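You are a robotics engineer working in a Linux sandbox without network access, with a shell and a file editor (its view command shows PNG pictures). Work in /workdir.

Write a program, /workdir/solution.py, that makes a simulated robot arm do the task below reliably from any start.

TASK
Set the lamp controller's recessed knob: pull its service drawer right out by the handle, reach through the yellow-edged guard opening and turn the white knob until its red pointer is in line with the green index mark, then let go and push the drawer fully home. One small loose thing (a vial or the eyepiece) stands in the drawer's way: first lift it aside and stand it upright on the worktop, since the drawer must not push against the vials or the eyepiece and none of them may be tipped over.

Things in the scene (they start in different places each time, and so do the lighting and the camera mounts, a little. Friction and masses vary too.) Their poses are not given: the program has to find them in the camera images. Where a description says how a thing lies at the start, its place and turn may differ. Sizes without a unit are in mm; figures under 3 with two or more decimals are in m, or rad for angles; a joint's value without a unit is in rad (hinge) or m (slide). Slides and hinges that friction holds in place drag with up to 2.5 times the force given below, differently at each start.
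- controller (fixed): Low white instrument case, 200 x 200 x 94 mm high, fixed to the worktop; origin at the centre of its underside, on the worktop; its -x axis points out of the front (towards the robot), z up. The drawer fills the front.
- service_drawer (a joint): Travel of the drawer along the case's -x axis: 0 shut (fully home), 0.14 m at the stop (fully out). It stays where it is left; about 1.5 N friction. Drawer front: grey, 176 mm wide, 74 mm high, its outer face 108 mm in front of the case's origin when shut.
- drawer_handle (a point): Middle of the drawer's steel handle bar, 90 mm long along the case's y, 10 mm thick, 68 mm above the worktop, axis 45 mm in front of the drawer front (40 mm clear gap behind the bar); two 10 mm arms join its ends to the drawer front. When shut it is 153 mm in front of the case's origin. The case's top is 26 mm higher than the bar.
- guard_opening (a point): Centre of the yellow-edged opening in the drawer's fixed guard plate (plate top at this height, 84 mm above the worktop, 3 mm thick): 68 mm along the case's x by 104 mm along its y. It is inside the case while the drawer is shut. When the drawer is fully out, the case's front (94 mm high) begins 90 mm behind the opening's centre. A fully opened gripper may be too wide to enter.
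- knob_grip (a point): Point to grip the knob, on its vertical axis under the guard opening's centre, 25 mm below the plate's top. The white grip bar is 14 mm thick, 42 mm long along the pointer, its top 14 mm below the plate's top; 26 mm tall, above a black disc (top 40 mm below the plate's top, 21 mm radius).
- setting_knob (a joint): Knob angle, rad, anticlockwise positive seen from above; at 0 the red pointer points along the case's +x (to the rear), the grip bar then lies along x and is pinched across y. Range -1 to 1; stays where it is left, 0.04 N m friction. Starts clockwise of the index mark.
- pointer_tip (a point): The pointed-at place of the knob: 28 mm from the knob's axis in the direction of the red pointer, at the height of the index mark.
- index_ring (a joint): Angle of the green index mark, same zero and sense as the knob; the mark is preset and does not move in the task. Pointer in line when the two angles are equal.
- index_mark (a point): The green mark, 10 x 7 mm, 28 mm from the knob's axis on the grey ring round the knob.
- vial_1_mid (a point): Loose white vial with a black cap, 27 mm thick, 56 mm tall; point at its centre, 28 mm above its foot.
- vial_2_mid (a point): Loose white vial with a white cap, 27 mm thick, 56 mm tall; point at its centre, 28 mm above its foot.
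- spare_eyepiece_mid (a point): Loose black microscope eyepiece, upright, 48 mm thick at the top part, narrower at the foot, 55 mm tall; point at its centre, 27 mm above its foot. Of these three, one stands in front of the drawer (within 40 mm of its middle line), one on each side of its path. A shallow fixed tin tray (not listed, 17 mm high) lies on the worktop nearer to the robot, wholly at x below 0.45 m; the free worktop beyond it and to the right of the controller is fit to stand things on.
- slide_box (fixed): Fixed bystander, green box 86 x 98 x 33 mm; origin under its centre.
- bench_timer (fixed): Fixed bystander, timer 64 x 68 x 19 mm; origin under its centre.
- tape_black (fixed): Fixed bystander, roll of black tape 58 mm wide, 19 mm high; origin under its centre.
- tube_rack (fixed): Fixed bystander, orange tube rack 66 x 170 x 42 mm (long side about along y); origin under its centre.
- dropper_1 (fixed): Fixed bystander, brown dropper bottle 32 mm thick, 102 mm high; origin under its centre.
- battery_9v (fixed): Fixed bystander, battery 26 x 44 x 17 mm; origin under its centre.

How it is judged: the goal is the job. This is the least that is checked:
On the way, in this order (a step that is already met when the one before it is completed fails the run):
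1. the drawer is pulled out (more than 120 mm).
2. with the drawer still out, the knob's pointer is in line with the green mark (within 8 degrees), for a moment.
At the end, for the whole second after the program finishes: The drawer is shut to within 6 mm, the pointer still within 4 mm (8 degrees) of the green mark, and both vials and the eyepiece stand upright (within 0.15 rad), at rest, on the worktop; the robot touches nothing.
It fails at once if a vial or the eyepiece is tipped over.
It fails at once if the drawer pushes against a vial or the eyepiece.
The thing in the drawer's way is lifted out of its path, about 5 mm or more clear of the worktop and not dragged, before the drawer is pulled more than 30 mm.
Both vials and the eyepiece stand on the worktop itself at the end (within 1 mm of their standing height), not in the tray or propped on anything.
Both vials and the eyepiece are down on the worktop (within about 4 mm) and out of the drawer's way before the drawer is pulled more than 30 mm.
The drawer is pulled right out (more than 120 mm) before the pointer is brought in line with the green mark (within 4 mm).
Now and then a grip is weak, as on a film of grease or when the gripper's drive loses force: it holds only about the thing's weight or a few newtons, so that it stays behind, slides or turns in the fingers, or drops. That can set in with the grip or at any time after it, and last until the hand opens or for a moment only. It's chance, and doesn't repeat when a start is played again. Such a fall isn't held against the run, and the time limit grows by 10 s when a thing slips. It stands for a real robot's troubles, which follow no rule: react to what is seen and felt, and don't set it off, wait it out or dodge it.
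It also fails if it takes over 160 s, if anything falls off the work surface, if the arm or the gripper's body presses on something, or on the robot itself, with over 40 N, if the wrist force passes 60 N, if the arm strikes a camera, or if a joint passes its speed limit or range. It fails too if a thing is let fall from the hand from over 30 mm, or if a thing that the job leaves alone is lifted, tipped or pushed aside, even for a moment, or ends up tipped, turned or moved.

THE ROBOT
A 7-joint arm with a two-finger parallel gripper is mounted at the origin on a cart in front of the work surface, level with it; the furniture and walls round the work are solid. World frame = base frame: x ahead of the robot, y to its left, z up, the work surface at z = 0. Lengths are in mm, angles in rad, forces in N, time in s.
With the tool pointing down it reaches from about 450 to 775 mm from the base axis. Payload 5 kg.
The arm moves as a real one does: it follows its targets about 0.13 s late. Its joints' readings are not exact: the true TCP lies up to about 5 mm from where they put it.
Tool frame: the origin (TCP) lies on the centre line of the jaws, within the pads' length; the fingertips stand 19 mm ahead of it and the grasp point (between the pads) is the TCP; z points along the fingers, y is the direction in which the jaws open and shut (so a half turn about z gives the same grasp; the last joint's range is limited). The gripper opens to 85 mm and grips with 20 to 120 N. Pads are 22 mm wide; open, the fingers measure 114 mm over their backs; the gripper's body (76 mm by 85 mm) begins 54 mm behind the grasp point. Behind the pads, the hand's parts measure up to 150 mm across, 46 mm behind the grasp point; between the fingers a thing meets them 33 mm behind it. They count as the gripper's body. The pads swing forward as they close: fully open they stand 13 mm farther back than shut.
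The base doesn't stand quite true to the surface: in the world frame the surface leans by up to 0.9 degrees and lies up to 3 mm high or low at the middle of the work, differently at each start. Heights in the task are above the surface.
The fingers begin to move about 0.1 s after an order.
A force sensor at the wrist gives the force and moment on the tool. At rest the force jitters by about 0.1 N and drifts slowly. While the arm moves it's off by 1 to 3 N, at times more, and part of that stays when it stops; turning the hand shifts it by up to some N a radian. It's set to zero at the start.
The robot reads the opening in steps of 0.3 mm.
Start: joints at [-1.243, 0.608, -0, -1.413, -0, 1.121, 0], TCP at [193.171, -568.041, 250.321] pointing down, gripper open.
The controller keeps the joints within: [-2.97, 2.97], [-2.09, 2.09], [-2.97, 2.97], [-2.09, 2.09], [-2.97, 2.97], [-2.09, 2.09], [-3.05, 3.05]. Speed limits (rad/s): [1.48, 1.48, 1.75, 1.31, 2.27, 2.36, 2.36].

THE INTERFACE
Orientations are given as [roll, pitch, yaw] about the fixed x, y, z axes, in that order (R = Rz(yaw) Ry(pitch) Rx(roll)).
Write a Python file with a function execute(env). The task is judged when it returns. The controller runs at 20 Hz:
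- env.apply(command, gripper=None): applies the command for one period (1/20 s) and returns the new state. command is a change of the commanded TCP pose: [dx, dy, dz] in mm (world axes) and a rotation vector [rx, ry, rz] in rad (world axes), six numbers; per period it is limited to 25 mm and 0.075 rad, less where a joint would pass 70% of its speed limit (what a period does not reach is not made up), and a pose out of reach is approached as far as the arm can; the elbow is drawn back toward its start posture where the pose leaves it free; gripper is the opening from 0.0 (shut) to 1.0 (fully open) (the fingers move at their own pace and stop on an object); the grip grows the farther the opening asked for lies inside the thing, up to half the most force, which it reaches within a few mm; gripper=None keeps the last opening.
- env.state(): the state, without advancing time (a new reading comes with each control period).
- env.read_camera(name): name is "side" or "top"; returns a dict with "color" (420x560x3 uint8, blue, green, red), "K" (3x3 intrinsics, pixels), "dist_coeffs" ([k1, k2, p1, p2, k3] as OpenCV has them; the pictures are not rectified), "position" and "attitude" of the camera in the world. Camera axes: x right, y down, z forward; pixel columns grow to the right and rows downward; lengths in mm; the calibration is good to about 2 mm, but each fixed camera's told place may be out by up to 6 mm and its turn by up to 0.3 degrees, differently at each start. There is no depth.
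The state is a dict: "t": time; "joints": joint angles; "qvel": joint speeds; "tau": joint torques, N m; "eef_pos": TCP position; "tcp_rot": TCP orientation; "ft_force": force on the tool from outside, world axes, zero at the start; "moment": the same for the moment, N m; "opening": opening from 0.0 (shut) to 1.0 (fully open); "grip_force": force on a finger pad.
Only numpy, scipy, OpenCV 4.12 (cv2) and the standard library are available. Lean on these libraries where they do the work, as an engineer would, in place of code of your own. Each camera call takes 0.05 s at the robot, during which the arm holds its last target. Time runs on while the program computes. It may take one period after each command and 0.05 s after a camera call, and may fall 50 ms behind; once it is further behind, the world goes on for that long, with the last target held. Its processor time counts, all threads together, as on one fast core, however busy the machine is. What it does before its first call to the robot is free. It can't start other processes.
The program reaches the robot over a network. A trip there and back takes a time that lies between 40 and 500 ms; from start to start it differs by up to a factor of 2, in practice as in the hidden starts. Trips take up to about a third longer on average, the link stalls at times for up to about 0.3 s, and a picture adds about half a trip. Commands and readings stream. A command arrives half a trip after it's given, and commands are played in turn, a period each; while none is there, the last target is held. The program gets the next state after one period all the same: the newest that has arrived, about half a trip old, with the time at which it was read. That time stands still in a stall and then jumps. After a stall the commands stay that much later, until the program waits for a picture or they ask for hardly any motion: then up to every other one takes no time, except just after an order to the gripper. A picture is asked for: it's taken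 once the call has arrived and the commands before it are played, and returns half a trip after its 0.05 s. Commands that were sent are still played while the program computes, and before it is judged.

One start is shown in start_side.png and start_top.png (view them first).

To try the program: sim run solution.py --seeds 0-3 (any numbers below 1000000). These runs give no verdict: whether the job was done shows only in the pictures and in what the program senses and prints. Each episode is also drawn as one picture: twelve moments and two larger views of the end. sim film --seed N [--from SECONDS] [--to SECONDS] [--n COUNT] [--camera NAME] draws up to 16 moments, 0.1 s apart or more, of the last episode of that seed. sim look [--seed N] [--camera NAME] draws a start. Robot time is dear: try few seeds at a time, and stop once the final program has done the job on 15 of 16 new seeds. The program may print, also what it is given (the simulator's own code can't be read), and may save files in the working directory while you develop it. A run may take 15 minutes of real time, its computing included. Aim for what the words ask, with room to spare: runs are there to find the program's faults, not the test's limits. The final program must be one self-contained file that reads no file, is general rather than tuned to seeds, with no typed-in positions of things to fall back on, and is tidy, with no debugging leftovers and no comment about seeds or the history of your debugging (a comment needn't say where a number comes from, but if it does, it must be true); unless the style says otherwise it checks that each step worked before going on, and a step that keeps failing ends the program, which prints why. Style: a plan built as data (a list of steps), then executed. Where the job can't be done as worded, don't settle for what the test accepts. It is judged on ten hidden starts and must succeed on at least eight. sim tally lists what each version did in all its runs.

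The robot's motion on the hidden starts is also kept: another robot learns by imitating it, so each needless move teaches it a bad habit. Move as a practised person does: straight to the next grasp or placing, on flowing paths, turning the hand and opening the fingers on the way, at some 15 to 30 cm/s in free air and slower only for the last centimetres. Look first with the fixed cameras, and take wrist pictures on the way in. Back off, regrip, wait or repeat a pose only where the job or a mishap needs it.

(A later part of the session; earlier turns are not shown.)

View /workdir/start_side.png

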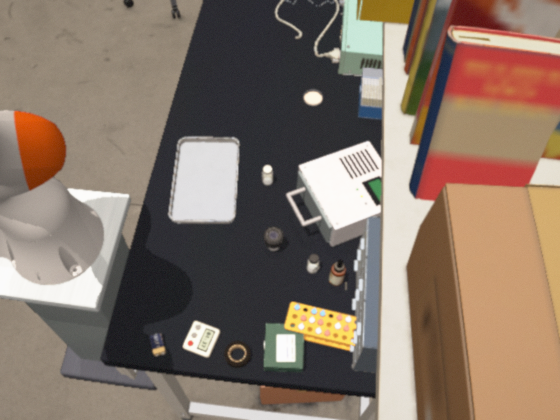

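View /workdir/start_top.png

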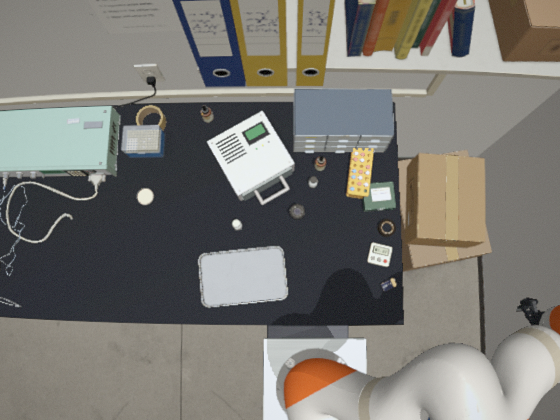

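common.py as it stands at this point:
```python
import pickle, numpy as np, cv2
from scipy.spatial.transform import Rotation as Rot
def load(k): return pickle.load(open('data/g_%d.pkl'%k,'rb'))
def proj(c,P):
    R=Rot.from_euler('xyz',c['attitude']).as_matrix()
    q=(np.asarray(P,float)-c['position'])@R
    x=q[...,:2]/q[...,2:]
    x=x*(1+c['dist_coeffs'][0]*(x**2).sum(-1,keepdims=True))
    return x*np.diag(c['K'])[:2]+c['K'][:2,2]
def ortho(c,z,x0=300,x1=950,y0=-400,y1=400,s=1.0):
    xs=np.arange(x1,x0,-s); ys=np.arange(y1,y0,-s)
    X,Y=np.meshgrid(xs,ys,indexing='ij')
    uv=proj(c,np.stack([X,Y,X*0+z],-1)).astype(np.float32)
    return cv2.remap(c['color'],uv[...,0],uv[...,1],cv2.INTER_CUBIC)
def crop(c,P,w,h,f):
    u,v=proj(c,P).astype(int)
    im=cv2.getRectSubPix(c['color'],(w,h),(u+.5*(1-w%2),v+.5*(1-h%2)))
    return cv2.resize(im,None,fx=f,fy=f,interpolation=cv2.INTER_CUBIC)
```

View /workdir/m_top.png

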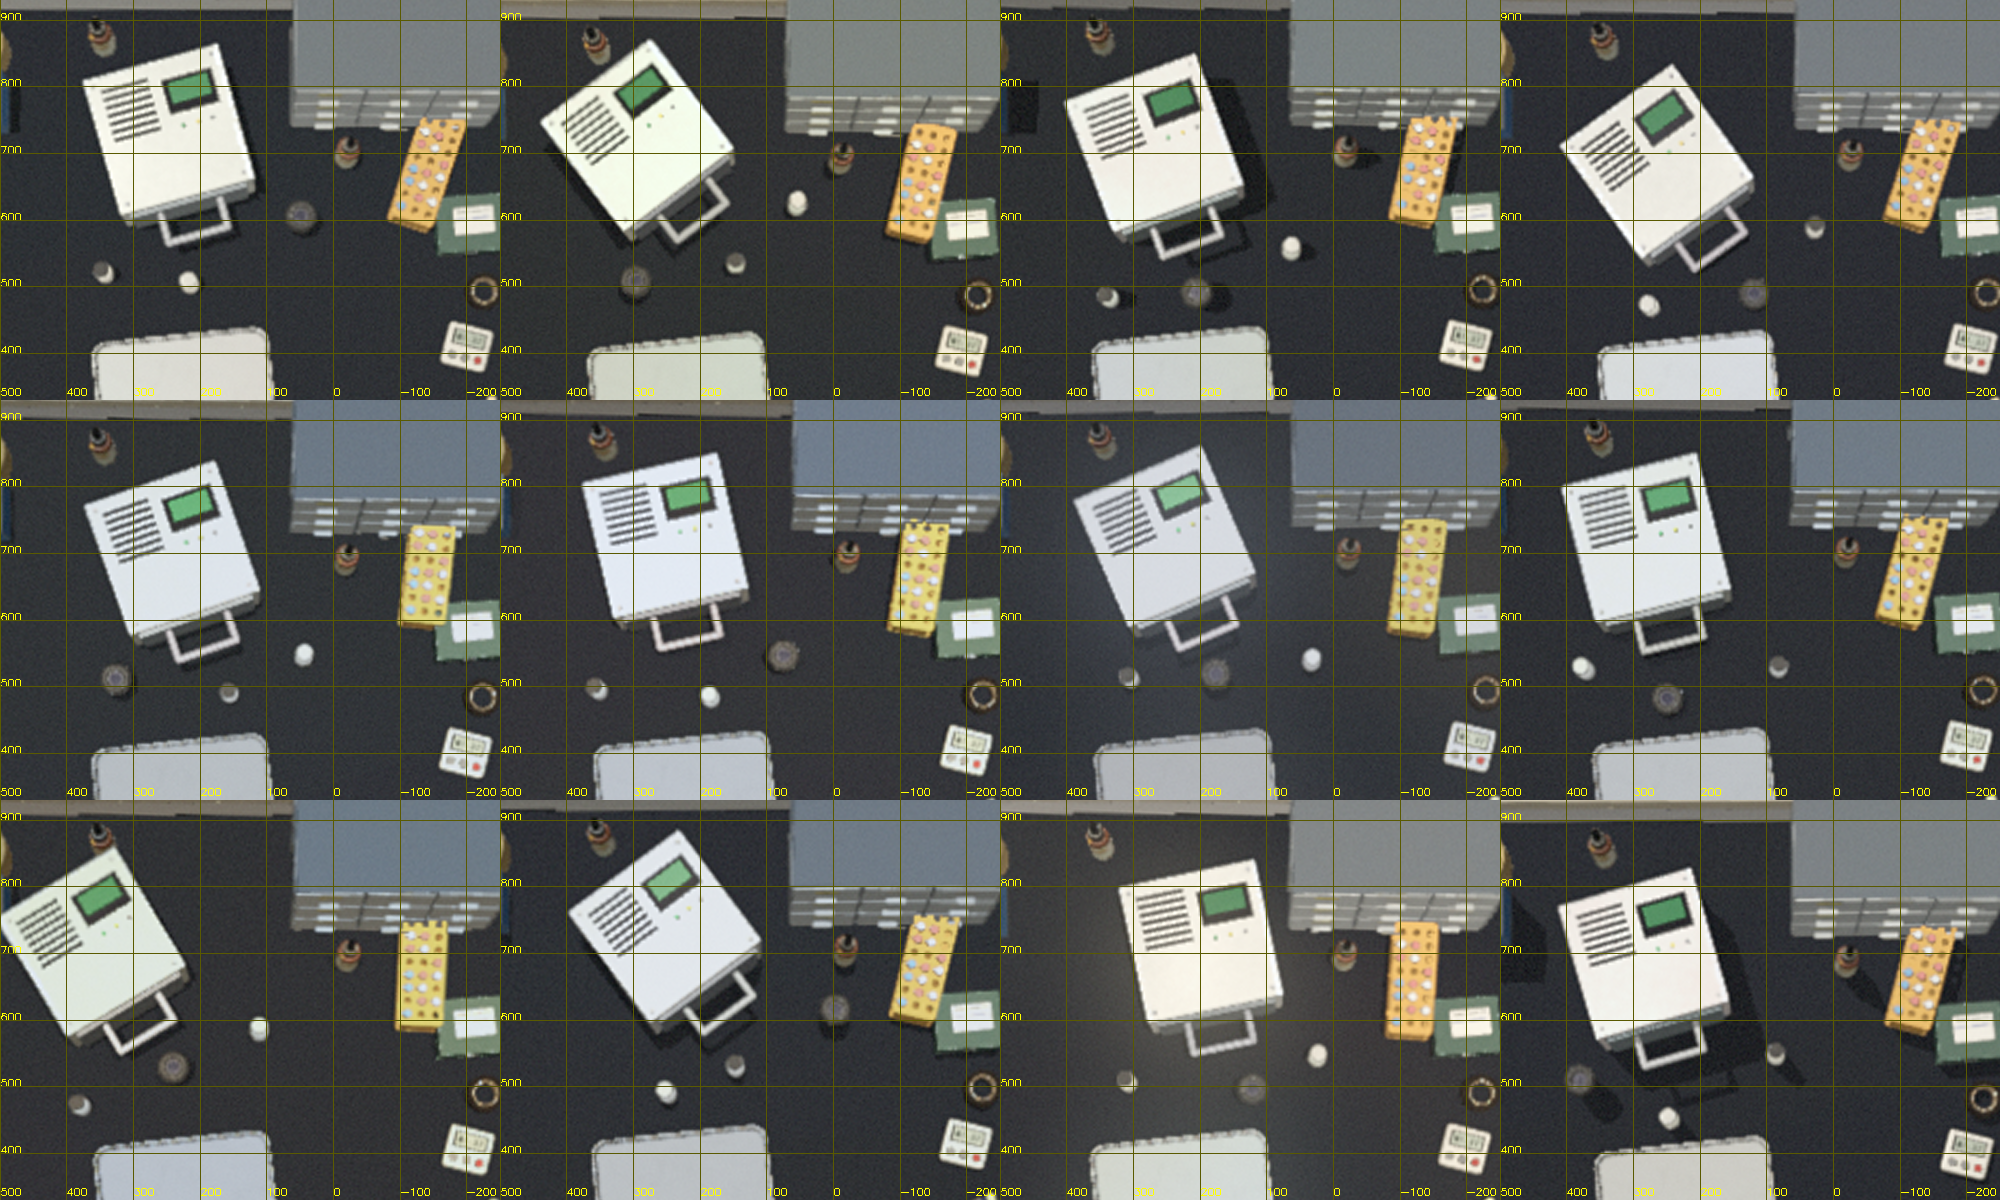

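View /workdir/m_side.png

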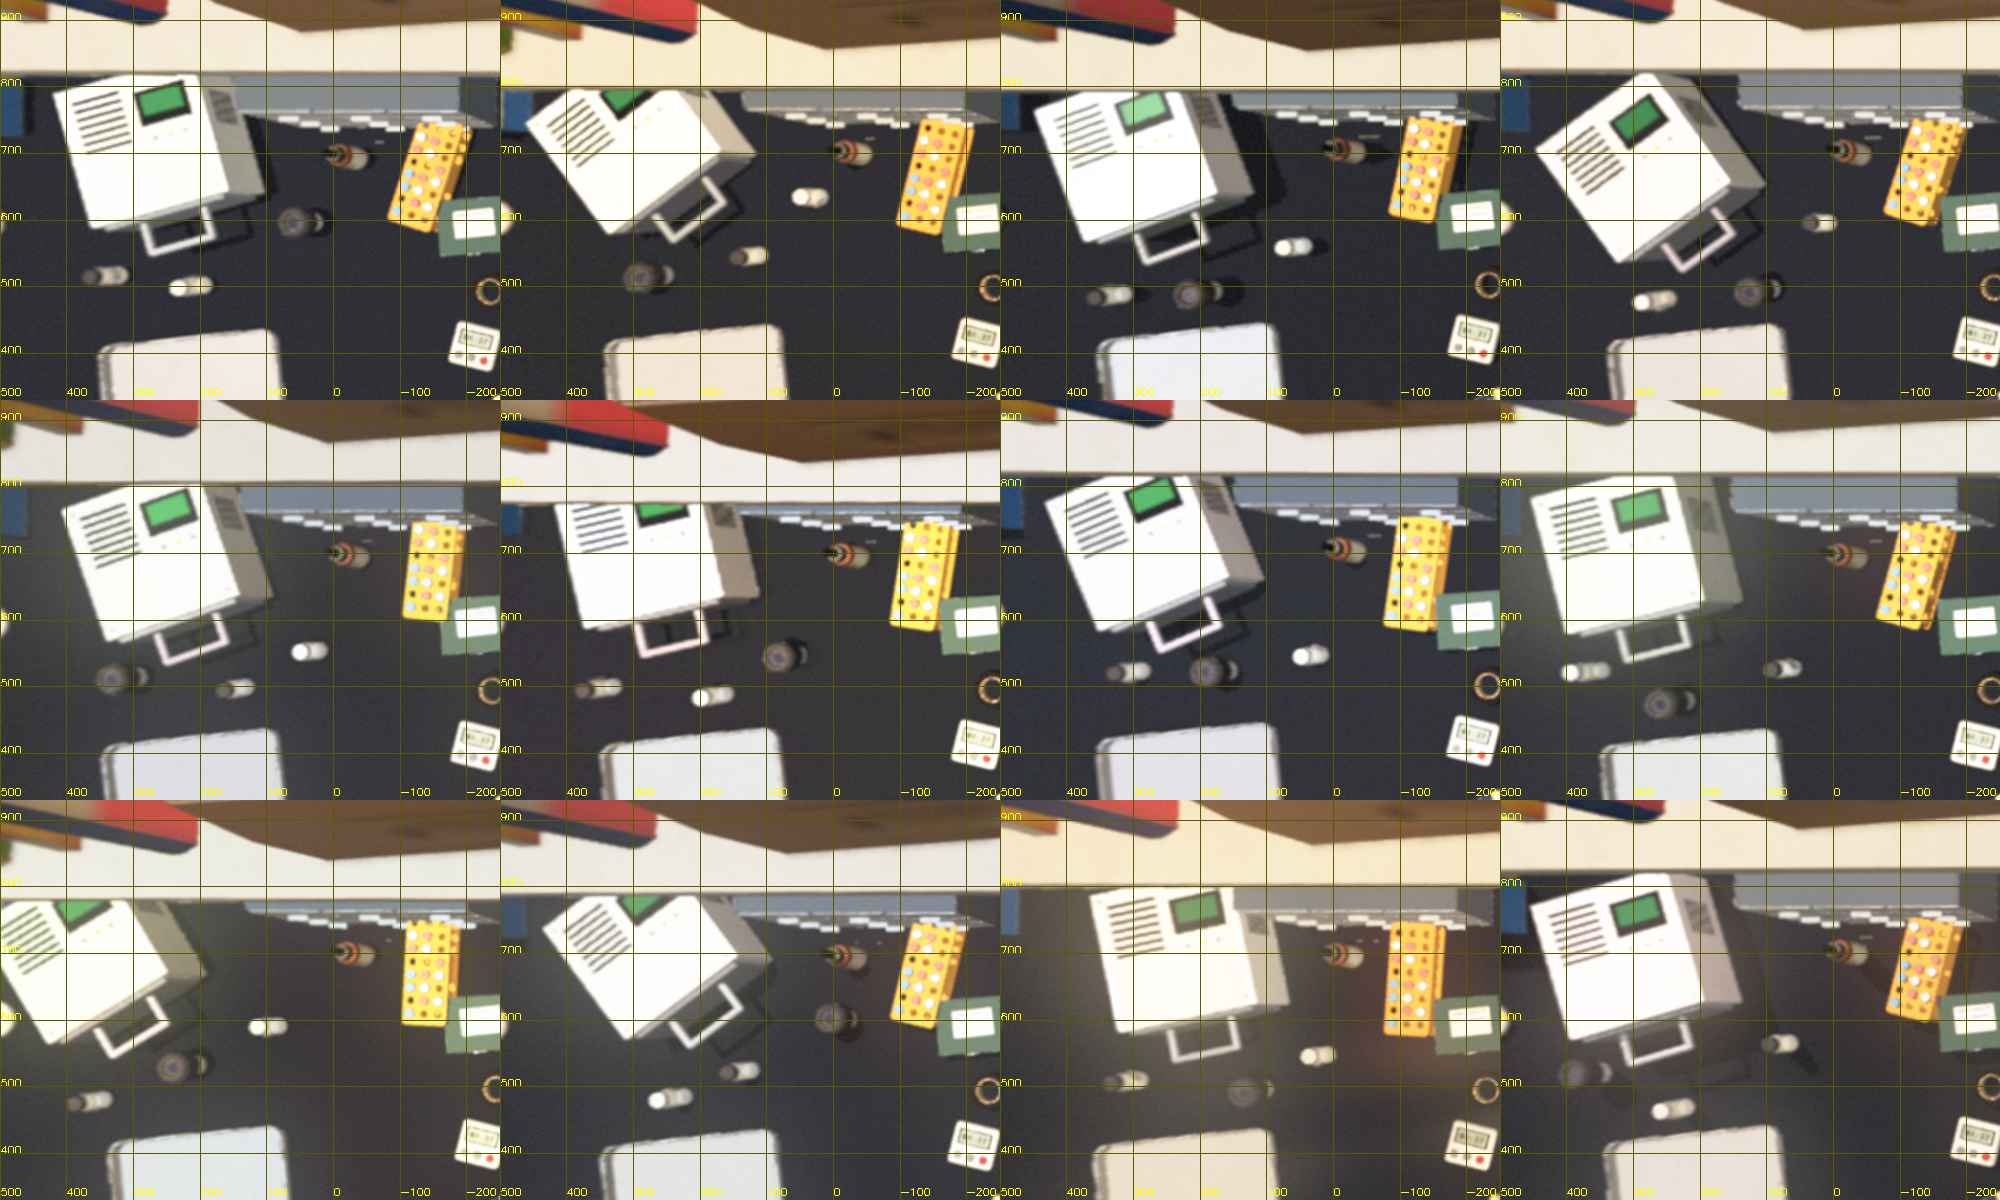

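```bash
cd /workdir; cat > p0.py <<'E'
from common import *
def rough_case(c):
    s=2.;x1=1000;y1=650
    im=ortho(c,94,450,x1,-150,y1,s)
    g=im.min(2)
    m=(g>0.8*np.percentile(g,95)).astype(np.uint8)
    m=cv2.morphologyEx(m,cv2.MORPH_CLOSE,np.ones((5,5)))
    cs,_=cv2.findContours(m,cv2.RETR_EXTERNAL,cv2.CHAIN_APPROX_NONE)
    m[:]=0; cv2.drawContours(m,cs,-1,1,-1)
    m=cv2.morphologyEx(m,cv2.MORPH_OPEN,cv2.getStructuringElement(cv2.MORPH_ELLIPSE,(15,15)))
    cs,_=cv2.findContours(m,cv2.RETR_EXTERNAL,cv2.CHAIN_APPROX_NONE)
    r=min((cv2.minAreaRect(k) for k in cs),key=lambda r:abs(r[1][0]*s-200)+abs(r[1][1]*s-200))
    return np.array([x1-r[0][1]*s,y1-r[0][0]*s,np.radians((-r[2]+20)%90-20)]),r[1]
def local(c,p,z,x0,x1,y0,y1,s):
    X,Y=np.meshgrid(np.arange(x1,x0,-s),np.arange(y1,y0,-s),indexing='ij')
    C,S=np.cos(p[2]),np.sin(p[2])
    uv=proj(c,np.stack([p[0]+C*X-S*Y,p[1]+S*X+C*Y,X*0+z],-1)).astype(np.float32)
    return cv2.remap(c['color'],uv[...,0],uv[...,1],cv2.INTER_CUBIC)
if __name__=='__main__':
    L={'top':[],'side':[]}
    for k in range(12):
        d=load(k);p,r=rough_case(d['top']);print(k,p.round(2),r)
        for n in L: L[n].append(local(d[n],p,94,-180,120,-150,150,.333))
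    cv2.imwrite('z.png',np.hstack([np.mean(L['top'],0).astype(np.uint8),L['side'][3]]))
E
python3 p0.py
cat > ex1.py <<'E'
import pickle, numpy as np, sys
sys.path.insert(0,'/workdir')
from scipy.spatial.transform import Rotation as Rot
E
python3 -c "
from common import *
from p0 import *
P={0:[(505,215),(520,345),(605,50)],10:[(548,25),(505,310),(495,125)],2:[(557,65),(483,340),(490,208)]}
rows=[]
for k,v in P.items():
    d=load(k)
    rows.append(np.hstack([crop(d[n],[*p,32],36,36,9) for p in v for n in ('top','side')]))
cv2.imwrite('z2.png',np.vstack(rows))
"
```

View /workdir/z.png

View /workdir/z2.png

```text
0 [7.2011e+02 2.4175e+02 2.7000e-01] (100.95713806152344, 100.72603607177734)
1 [7.1350e+02 2.8847e+02 6.5000e-01] (99.68482971191406, 99.75729370117188)
2 [7.0030e+02 2.6274e+02 3.5000e-01] (101.19288635253906, 100.64964294433594)
3 [6.7249e+02 2.5779e+02 6.2000e-01] (102.33930969238281, 100.63915252685547)
4 [6.6618e+02 2.2724e+02 3.3000e-01] (129.51925659179688, 99.58282470703125)
5 [7.0829e+02 2.4621e+02 2.2000e-01] (102.88934326171875, 99.96477508544922)
6 [6.8272e+02 2.3531e+02 4.0000e-01] (130.12469482421875, 99.92420959472656)
7 [6.7965e+02 2.6741e+02 2.4000e-01] (130.48416137695312, 100.40974426269531)
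8 [6.7574e+02 3.3944e+02 5.4000e-01] (130.85342407226562, 99.81217956542969)
9 [7.2354e+02 2.4707e+02 6.4000e-01] (101.17198181152344, 99.77281951904297)
10 [7.0380e+02 1.9511e+02 2.1000e-01] (100.3184585571289, 100.28084564208984)
11 [6.8430e+02 2.7867e+02 2.8000e-01] (99.19999694824219, 99.84000396728516)
```

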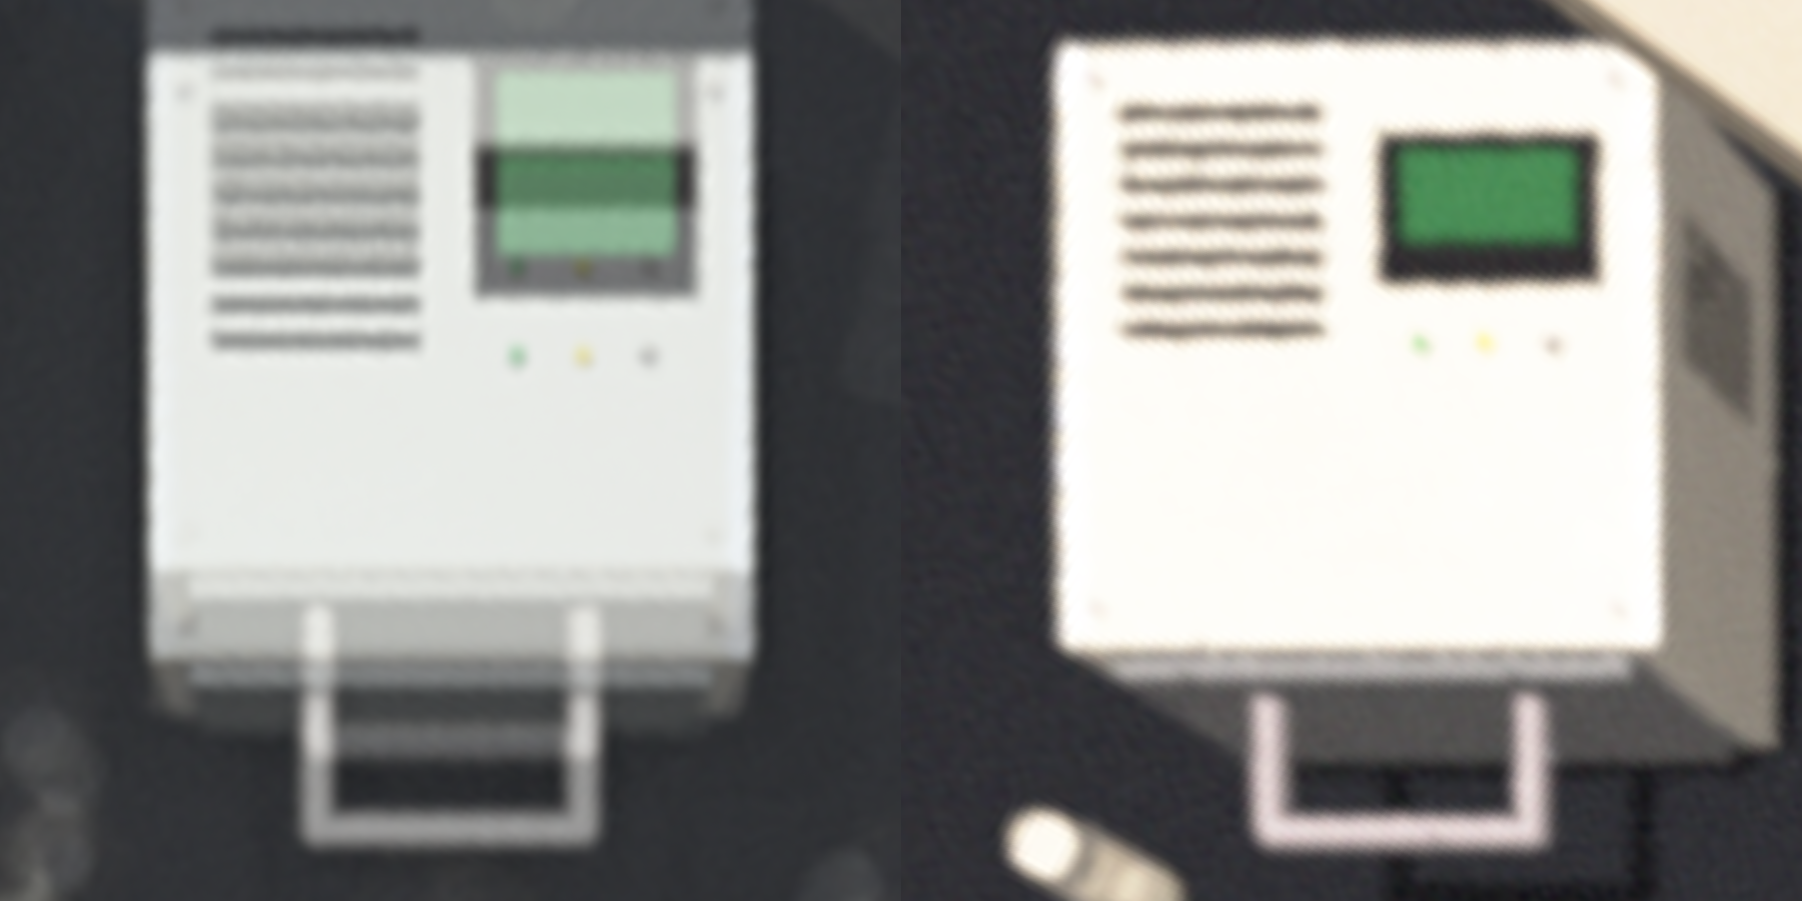

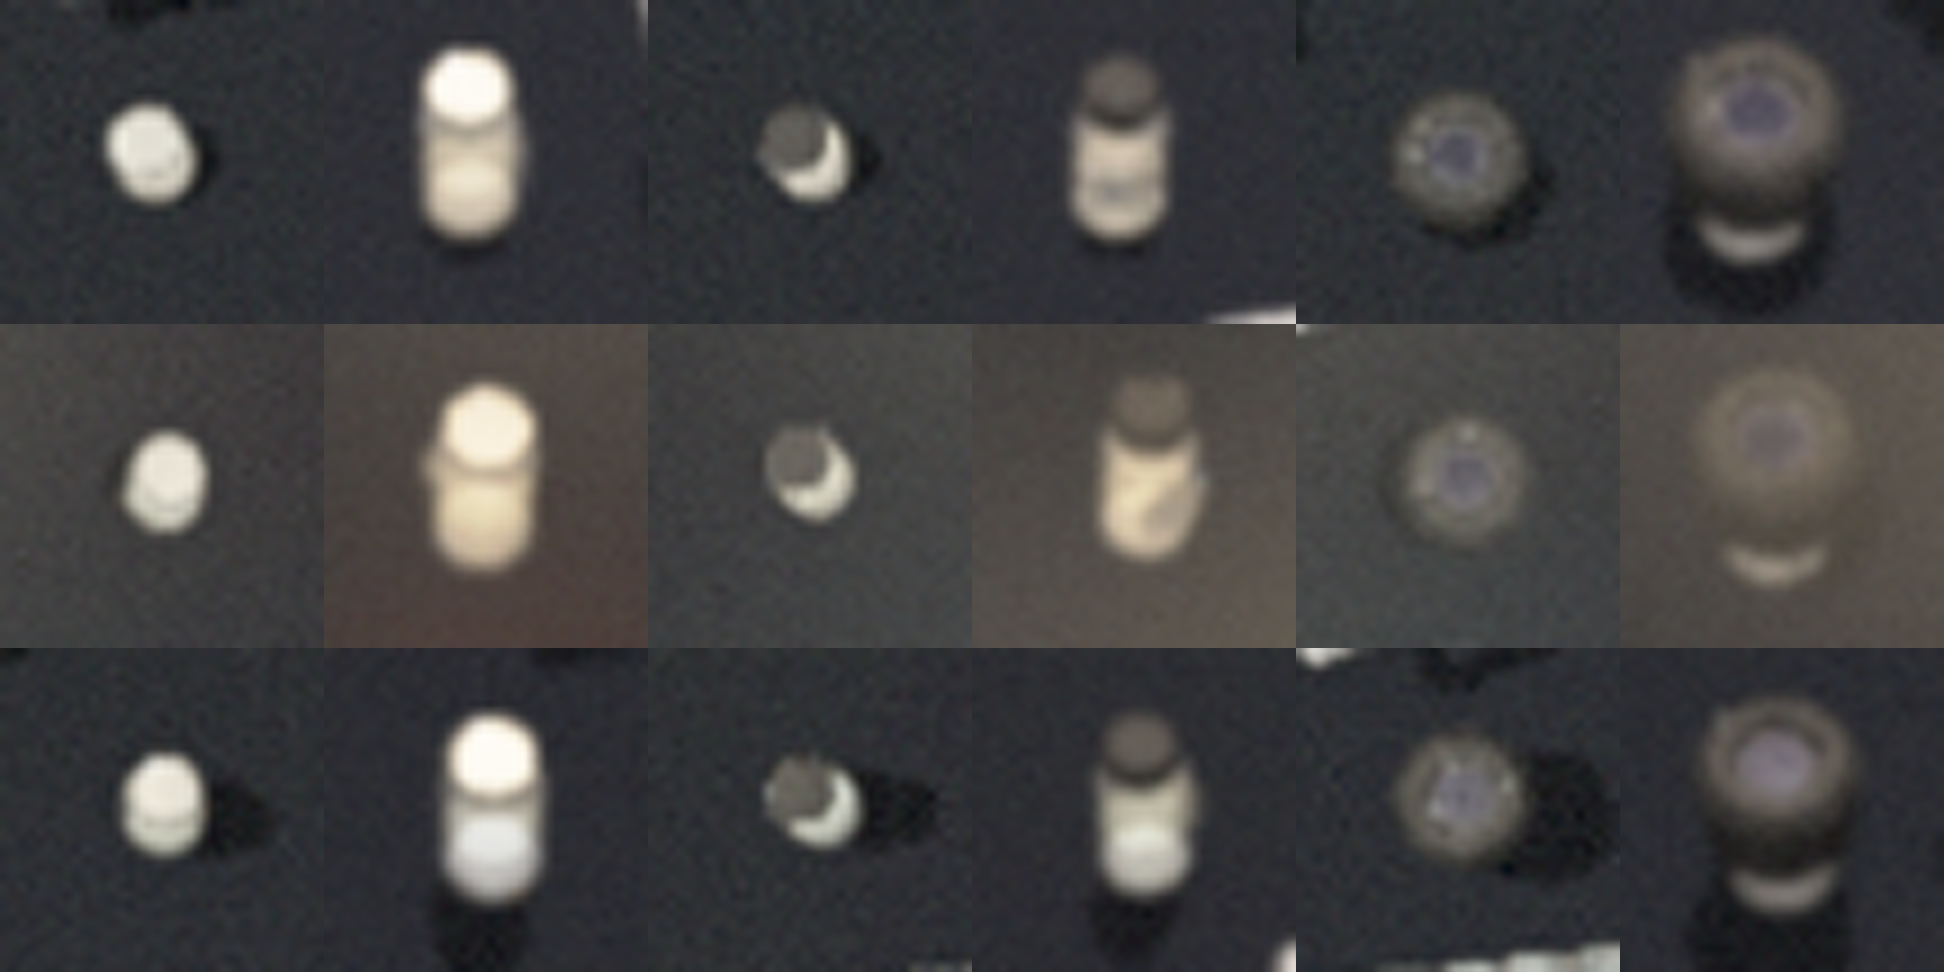

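```bash
cd /workdir; cat > ex1.py <<'E'
import pickle, numpy as np
def execute(env):
    s=env.state(); cur=np.r_[s['eef_pos'],s['tcp_rot'][2]]; log=[]; pics={}
    def step(p,g=None,tag=''):
        nonlocal cur
        d=p-cur; s=env.apply([d[0],d[1],d[2],0,0,d[3]],g); cur=p.copy(); log.append((tag,cur.copy(),s)); return s
    def go(p,v=200,g=None,tag='',fmax=25):
        p=np.array(p,float);a=cur.copy();T=max(np.linalg.norm((p-a)[:3])/v*1.3,abs(p[3]-a[3])*1.3,.3);n=int(T*20)
        for i in range(1,n+1):
            s=step(a+(p-a)*(1-np.cos(np.pi*i/n))/2,g,tag)
            if np.linalg.norm(s['ft_force'])>fmax: print('force',tag,s['ft_force']);return
    def wait(n,g=None,tag='w'):
        for i in range(n): step(cur,g,tag)
    def pic(t,both=True):
        wait(4)
        pics[t]={n:env.read_camera(n) for n in (('side','top') if both else ('side',))}; wait(1); pics[t]['s']=env.state();pics[t]['cmd']=cur.copy()
        print(t,cur.round(2),env.state()['eef_pos'].round(2),env.state()['ft_force'].round(1),round(env.state()['opening']*85,1),env.state()['grip_force'])
    c=np.array([721,242]);a=.27;ex=np.array([np.cos(a),np.sin(a)])
    v=[503,213]
    try:
        go([500,-250,200,-.5],250);go([500,-20,130,a]);pic('way')
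        go([*v,100,a]);pic('hover')
        go([*v,34,a],100);pic('down',False)
        wait(25,.2,'close');go([*v,60,a],100);go([470,-30,60,a],150);pic('carry',False);go([470,-30,40,a],100)
        go([470,-30,26,a],5,tag='touch',fmax=6);wait(10,tag='touch');wait(15,.7,'open')
        go([470,-30,130,a],150)
        h=c-153*ex
        go([*h,120,a-np.pi/2],200,.42);pic('hh')
        go([*h,74,a-np.pi/2],50,fmax=8);wait(20,.09,'closeh');pic('grip',False)
        go([*(h-125*ex),74,a-np.pi/2],100,tag='pull');go([*(h-150*ex),74,a-np.pi/2],10,tag='stop',fmax=12);wait(10,tag='stop');pic('out')
        wait(15,.42);go([*cur[:2],130,cur[3]]);k=c-190*ex
        go([*k,125,a],g=.35);pic('hk')
        go([450,-150,200,a]);pic('away')
    finally:
        pickle.dump((log,pics),open('data/ex1.pkl','wb'))
E
sim run ex1.py --seeds 0-0
```

```text
seed 0: stopped at 18.29 s: the force at the wrist passed 60 N (18.29 s)
  peaks (forces smoothed over 0.04 s; joint_speed as a share of its limit): {'wrist_N': 62.02, 'joint_speed': 0.35}
  printed:
    way [ 5.0e+02 -2.0e+01  1.3e+02  2.7e-01] [499.99 -20.   129.99] [-1.5 -0.9 -0.4] 85.1 0.0
    hover [5.03e+02 2.13e+02 1.00e+02 2.70e-01] [503. 213. 100.] [-1.  -0.6 -0.3] 85.1 0.0
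    down [5.03e+02 2.13e+02 3.40e+01 2.70e-01] [502.99 213.04  34.  ] [-1.3 -0.5  0.1] 85.1 0.0
    carry [ 4.7e+02 -3.0e+01  6.0e+01  2.7e-01] [469.98 -29.99  59.98] [-1.8 -0.7 -1. ] 25.1 58.8557832268998
seed 0 drawn, picture: /workdir/pics/film_13_0.png
1 run
```

```bash
cd /workdir; ls data/ex1.pkl; python3 -c "
import pickle,numpy as np
np.set_printoptions(precision=2,suppress=True,linewidth=200)
log,p=pickle.load(open('data/ex1.pkl','rb'))
for t,c,s in log:
    if t in('close','touch'): print(t,round(s['t'],2),c[:3],s['eef_pos'],s['ft_force'],round(s['opening']*85,1),round(s['grip_force'],1))
"
```

View /workdir/pics/film_13_0.png

```text
data/ex1.pkl
close 10.55 [503. 213.  34.] [502.99 213.01  33.99] [-1.32 -0.52  0.02] 85.1 0.0
close 10.57 [503. 213.  34.] [502.99 213.01  34.  ] [-1.57 -0.64  0.03] 85.1 0.0
close 10.62 [503. 213.  34.] [503. 213.  34.] [-1.5  -0.58  0.16] 85.1 0.0
close 10.71 [503. 213.  34.] [502.99 213.01  34.  ] [-1.44 -0.63 -0.03] 85.1 0.0
close 10.76 [503. 213.  34.] [502.99 213.01  33.99] [-1.46 -0.75  0.05] 85.1 0.0
close 10.81 [503. 213.  34.] [502.99 213.01  33.99] [-1.42 -0.62  0.1 ] 85.1 0.0
close 10.86 [503. 213.  34.] [503. 213.  34.] [-1.32 -0.62  0.13] 85.1 0.0
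close 10.88 [503. 213.  34.] [503.   213.01  34.  ] [-1.44 -0.55  0.24] 85.1 0.0
close 10.93 [503. 213.  34.] [503. 213.  34.] [-1.48 -0.56 -0.02] 85.1 0.0
close 11.01 [503. 213.  34.] [503.01 212.97  34.  ] [-1.38 -0.62 -0.02] 85.1 0.0
close 11.05 [503. 213.  34.] [503.   212.99  33.99] [-1.35 -0.57  0.03] 85.1 0.0
close 11.1 [503. 213.  34.] [503.   212.99  34.  ] [-1.42 -0.81  0.07] 80.4 0.0
close 11.16 [503. 213.  34.] [503.   213.01  34.  ] [-1.61 -0.67  0.05] 72.7 0.0
close 11.19 [503. 213.  34.] [503. 213.  34.] [-1.5  -0.61  0.02] 68.3 0.0
close 11.24 [503. 213.  34.] [503.   213.01  34.  ] [-1.39 -0.64 -0.21] 61.2 0.0
close 11.31 [503. 213.  34.] [502.99 213.    33.99] [-1.55 -0.62 -0.14] 51.4 0.0
close 11.35 [503. 213.  34.] [502.99 213.01  34.  ] [-1.49 -0.64 -0.08] 44.9 0.0
close 11.4 [503. 213.  34.] [503.01 213.03  34.  ] [-1.81 -0.35  0.47] 37.2 0.1
close 11.46 [503. 213.  34.] [503.   213.02  34.01] [-1.32 -0.54  0.25] 28.1 0.1
close 11.51 [503. 213.  34.] [503.12 213.04  34.2 ] [-3.63 -1.61  9.02] 25.1 58.3
close 11.56 [503. 213.  34.] [503.13 213.04  34.21] [-2.78 -1.55  9.01] 25.1 58.4
close 11.59 [503. 213.  34.] [503.13 213.05  34.21] [-2.74 -1.36  9.09] 25.1 58.4
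close 11.64 [503. 213.  34.] [503.13 213.04  34.21] [-2.91 -1.48  8.91] 25.1 58.4
close 11.68 [503. 213.  34.] [503.13 213.04  34.21] [-2.82 -1.64  8.72] 25.1 58.4
close 11.72 [503. 213.  34.] [503.12 213.05  34.21] [-2.8  -1.38  8.79] 25.1 58.4
touch 15.5 [470.   -30.    39.99] [469.97 -29.99  59.98] [-1.43 -0.92 -0.98] 25.1 58.9
touch 15.55 [470.   -30.    39.97] [469.98 -29.99  59.99] [-1.57 -0.95 -1.  ] 25.1 58.9
touch 15.6 [470.   -30.    39.94] [469.98 -29.99  59.99] [-1.58 -1.08 -0.75] 25.1 58.9
touch 15.63 [470.   -30.    39.89] [469.98 -30.    59.96] [-1.41 -0.78 -0.71] 25.1 58.9
touch 15.7 [470.   -30.    39.83] [470.04 -29.97  59.34] [-1.4  -0.5   0.54] 25.1 58.9
touch 15.75 [470.   -30.    39.76] [470.1  -29.99  57.57] [-1.01 -0.94  0.42] 25.1 58.9
touch 15.76 [470.   -30.    39.68] [470.12 -29.99  57.13] [-0.81 -0.51  0.24] 25.1 58.9
touch 15.81 [470.   -30.    39.58] [470.13 -30.    53.76] [-1.67 -0.9   0.07] 25.1 58.9
touch 15.87 [470.   -30.    39.47] [470.07 -30.01  49.38] [-1.34 -0.12 -1.14] 25.1 58.9
touch 15.95 [470.   -30.    39.34] [469.97 -29.99  44.09] [-1.47 -0.41 -1.58] 25.1 58.9
touch 16.0 [470.   -30.    39.21] [469.9  -29.99  42.01] [-1.69 -0.69 -1.19] 25.1 58.8
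touch 16.05 [470.   -30.    39.06] [469.89 -29.98  40.92] [-1.7  -1.   -1.08] 25.1 58.9
touch 16.1 [470.  -30.   38.9] [469.91 -29.99  40.38] [-1.32 -0.59 -0.77] 25.1 58.9
touch 16.14 [470.   -30.    38.73] [469.93 -29.98  40.16] [-1.54 -0.62 -0.87] 25.1 58.9
touch 16.18 [470.   -30.    38.55] [469.95 -29.99  40.05] [-1.68 -0.7  -0.8 ] 25.1 58.9
touch 16.25 [470.   -30.    38.36] [469.96 -29.99  39.88] [-1.57 -0.8  -0.68] 25.1 58.9
touch 16.3 [470.   -30.    38.16] [469.97 -29.99  39.8 ] [-1.56 -0.87 -0.81] 25.1 58.9
touch 16.35 [470.   -30.    37.95] [469.97 -30.    39.72] [-1.82 -0.75 -0.54] 25.1 58.9
touch 16.39 [470.   -30.    37.73] [469.97 -29.99  39.64] [-1.89 -0.81 -0.6 ] 25.1 58.9
touch 16.4 [470.  -30.   37.5] [469.98 -29.99  39.63] [-2.03 -0.88 -0.64] 25.1 58.8
touch 16.49 [470.   -30.    37.26] [469.98 -29.99  39.43] [-1.6  -0.75 -0.66] 25.1 58.9
touch 16.55 [470.   -30.    37.02] [469.98 -29.99  39.28] [-1.63 -0.45 -0.8 ] 25.1 58.9
touch 16.6 [470.   -30.    36.76] [469.98 -29.99  39.14] [-1.56 -0.68 -0.65] 25.1 58.9
touch 16.64 [470.  -30.   36.5] [469.98 -30.    39.02] [-1.71 -0.41 -0.67] 25.1 58.9
touch 16.68 [470.   -30.    36.23] [469.98 -30.    38.88] [-1.86 -0.47 -0.89] 25.1 58.9
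touch 16.73 [470.   -30.    35.96] [469.97 -29.99  38.75] [-1.67 -0.39 -1.09] 25.1 58.9
touch 16.77 [470.   -30.    35.68] [469.98 -29.99  38.63] [-1.7  -0.54 -0.85] 25.1 58.9
touch 16.82 [470.   -30.    35.39] [469.98 -30.    38.49] [-1.51 -0.59 -0.8 ] 25.1 58.9
touch 16.89 [470.  -30.   35.1] [469.97 -30.    38.26] [-1.3  -0.87 -0.81] 25.1 58.9
touch 16.94 [470.   -30.    34.81] [469.98 -29.99  38.07] [-1.63 -0.94 -0.97] 25.1 58.9
touch 16.99 [470.   -30.    34.52] [469.98 -30.    37.86] [-1.46 -1.07 -0.77] 25.1 58.9
touch 17.03 [470.   -30.    34.22] [469.98 -30.    37.67] [-1.56 -0.91 -0.51] 25.1 58.9
touch 17.1 [470.   -30.    33.91] [469.98 -29.99  37.36] [-1.3  -0.6  -0.51] 25.1 58.9
touch 17.15 [470.   -30.    33.61] [469.98 -29.99  37.12] [-1.79 -0.83 -0.6 ] 25.1 58.9
touch 17.2 [470.   -30.    33.31] [469.98 -30.    36.88] [-1.47 -0.93 -0.77] 25.1 58.9
touch 17.24 [470. -30.  33.] [469.97 -30.    36.66] [-1.55 -0.85 -0.68] 25.1 58.9
touch 17.29 [470.   -30.    32.69] [469.98 -29.99  36.39] [-1.58 -1.12 -0.8 ] 25.1 58.9
touch 17.34 [470.   -30.    32.39] [469.97 -30.    36.13] [-1.49 -1.01 -1.01] 25.1 58.9
touch 17.4 [470.   -30.    32.09] [469.98 -29.99  35.81] [-1.79 -1.17 -0.71] 25.1 58.9
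touch 17.45 [470.   -30.    31.78] [469.97 -30.    35.53] [-1.8  -1.28 -0.88] 25.1 58.9
touch 17.48 [470.   -30.    31.48] [469.98 -29.99  35.34] [-1.69 -1.32 -1.23] 25.1 58.9
touch 17.52 [470.   -30.    31.19] [469.98 -29.99  35.1 ] [-1.83 -1.15 -1.24] 25.1 58.9
touch 17.57 [470.  -30.   30.9] [469.98 -30.    34.81] [-1.97 -1.19 -1.33] 25.1 58.9
touch 17.62 [470.   -30.    30.61] [469.98 -29.99  34.51] [-1.88 -1.05 -1.51] 25.1 58.9
touch 17.68 [470.   -30.    30.32] [469.98 -29.99  34.21] [-2.07 -1.1  -1.32] 25.1 58.9
touch 17.72 [470.   -30.    30.04] [469.98 -30.    33.96] [-2.24 -0.49 -1.21] 25.1 58.9
touch 17.8 [470.   -30.    29.77] [469.98 -29.99  33.46] [-1.91 -0.49 -0.77] 25.1 58.9
touch 17.84 [470.  -30.   29.5] [469.98 -29.99  33.2 ] [-1.88 -0.39 -0.93] 25.1 58.9
touch 17.89 [470.   -30.    29.24] [469.97 -29.99  32.9 ] [-1.69 -0.27 -1.1 ] 25.1 58.9
touch 17.93 [470.   -30.    28.98] [469.98 -29.99  32.7 ] [-1.69 -0.5  -0.92] 25.1 58.9
touch 17.98 [470.   -30.    28.74] [469.97 -29.99  32.39] [-1.77 -0.59 -0.62] 25.1 58.9
touch 18.05 [470.  -30.   28.5] [469.98 -29.99  31.94] [-1.35 -0.7  -0.42] 25.1 58.9
```

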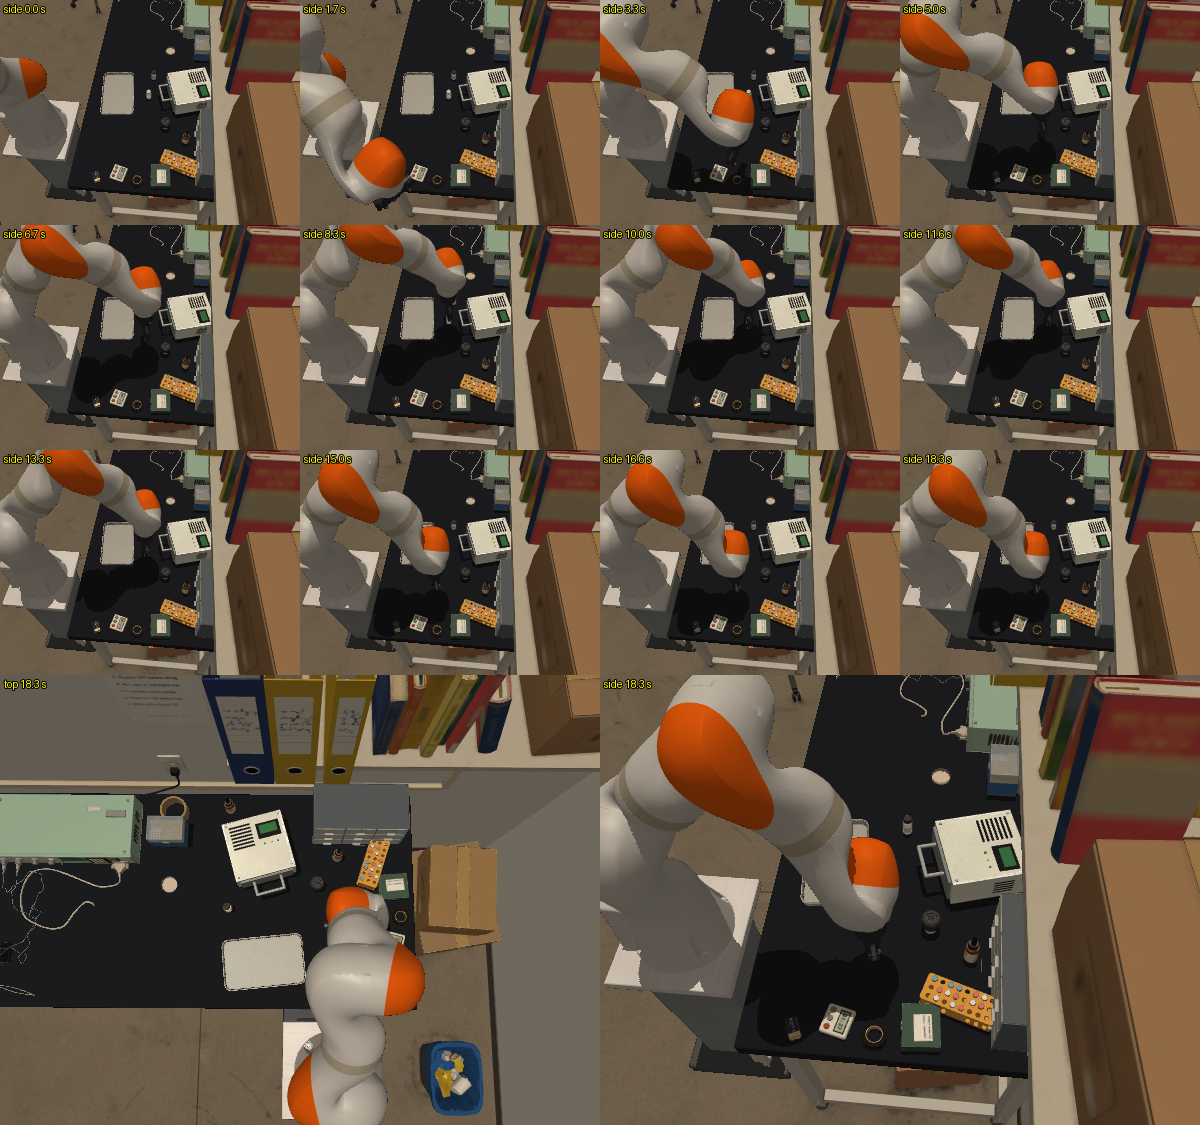

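```bash
cd /workdir; python3 -c "
from common import *
log,p=pickle.load(open('data/ex1.pkl','rb'))
ims=[]
g=lambda im:(255*(im/255.)**.7).astype(np.uint8)
for t,n in (('way','side'),('hover','side'),('down','side'),('carry','side'),('way','top'),('hover','top')):
    ims.append(g(crop(p[t][n],p[t]['cmd'][:3]+[0,0,90],110,130,5)))
cv2.imwrite('z.png',np.vstack([np.hstack(ims[:3]),np.hstack(ims[3:])]))
"
```

View /workdir/z.png

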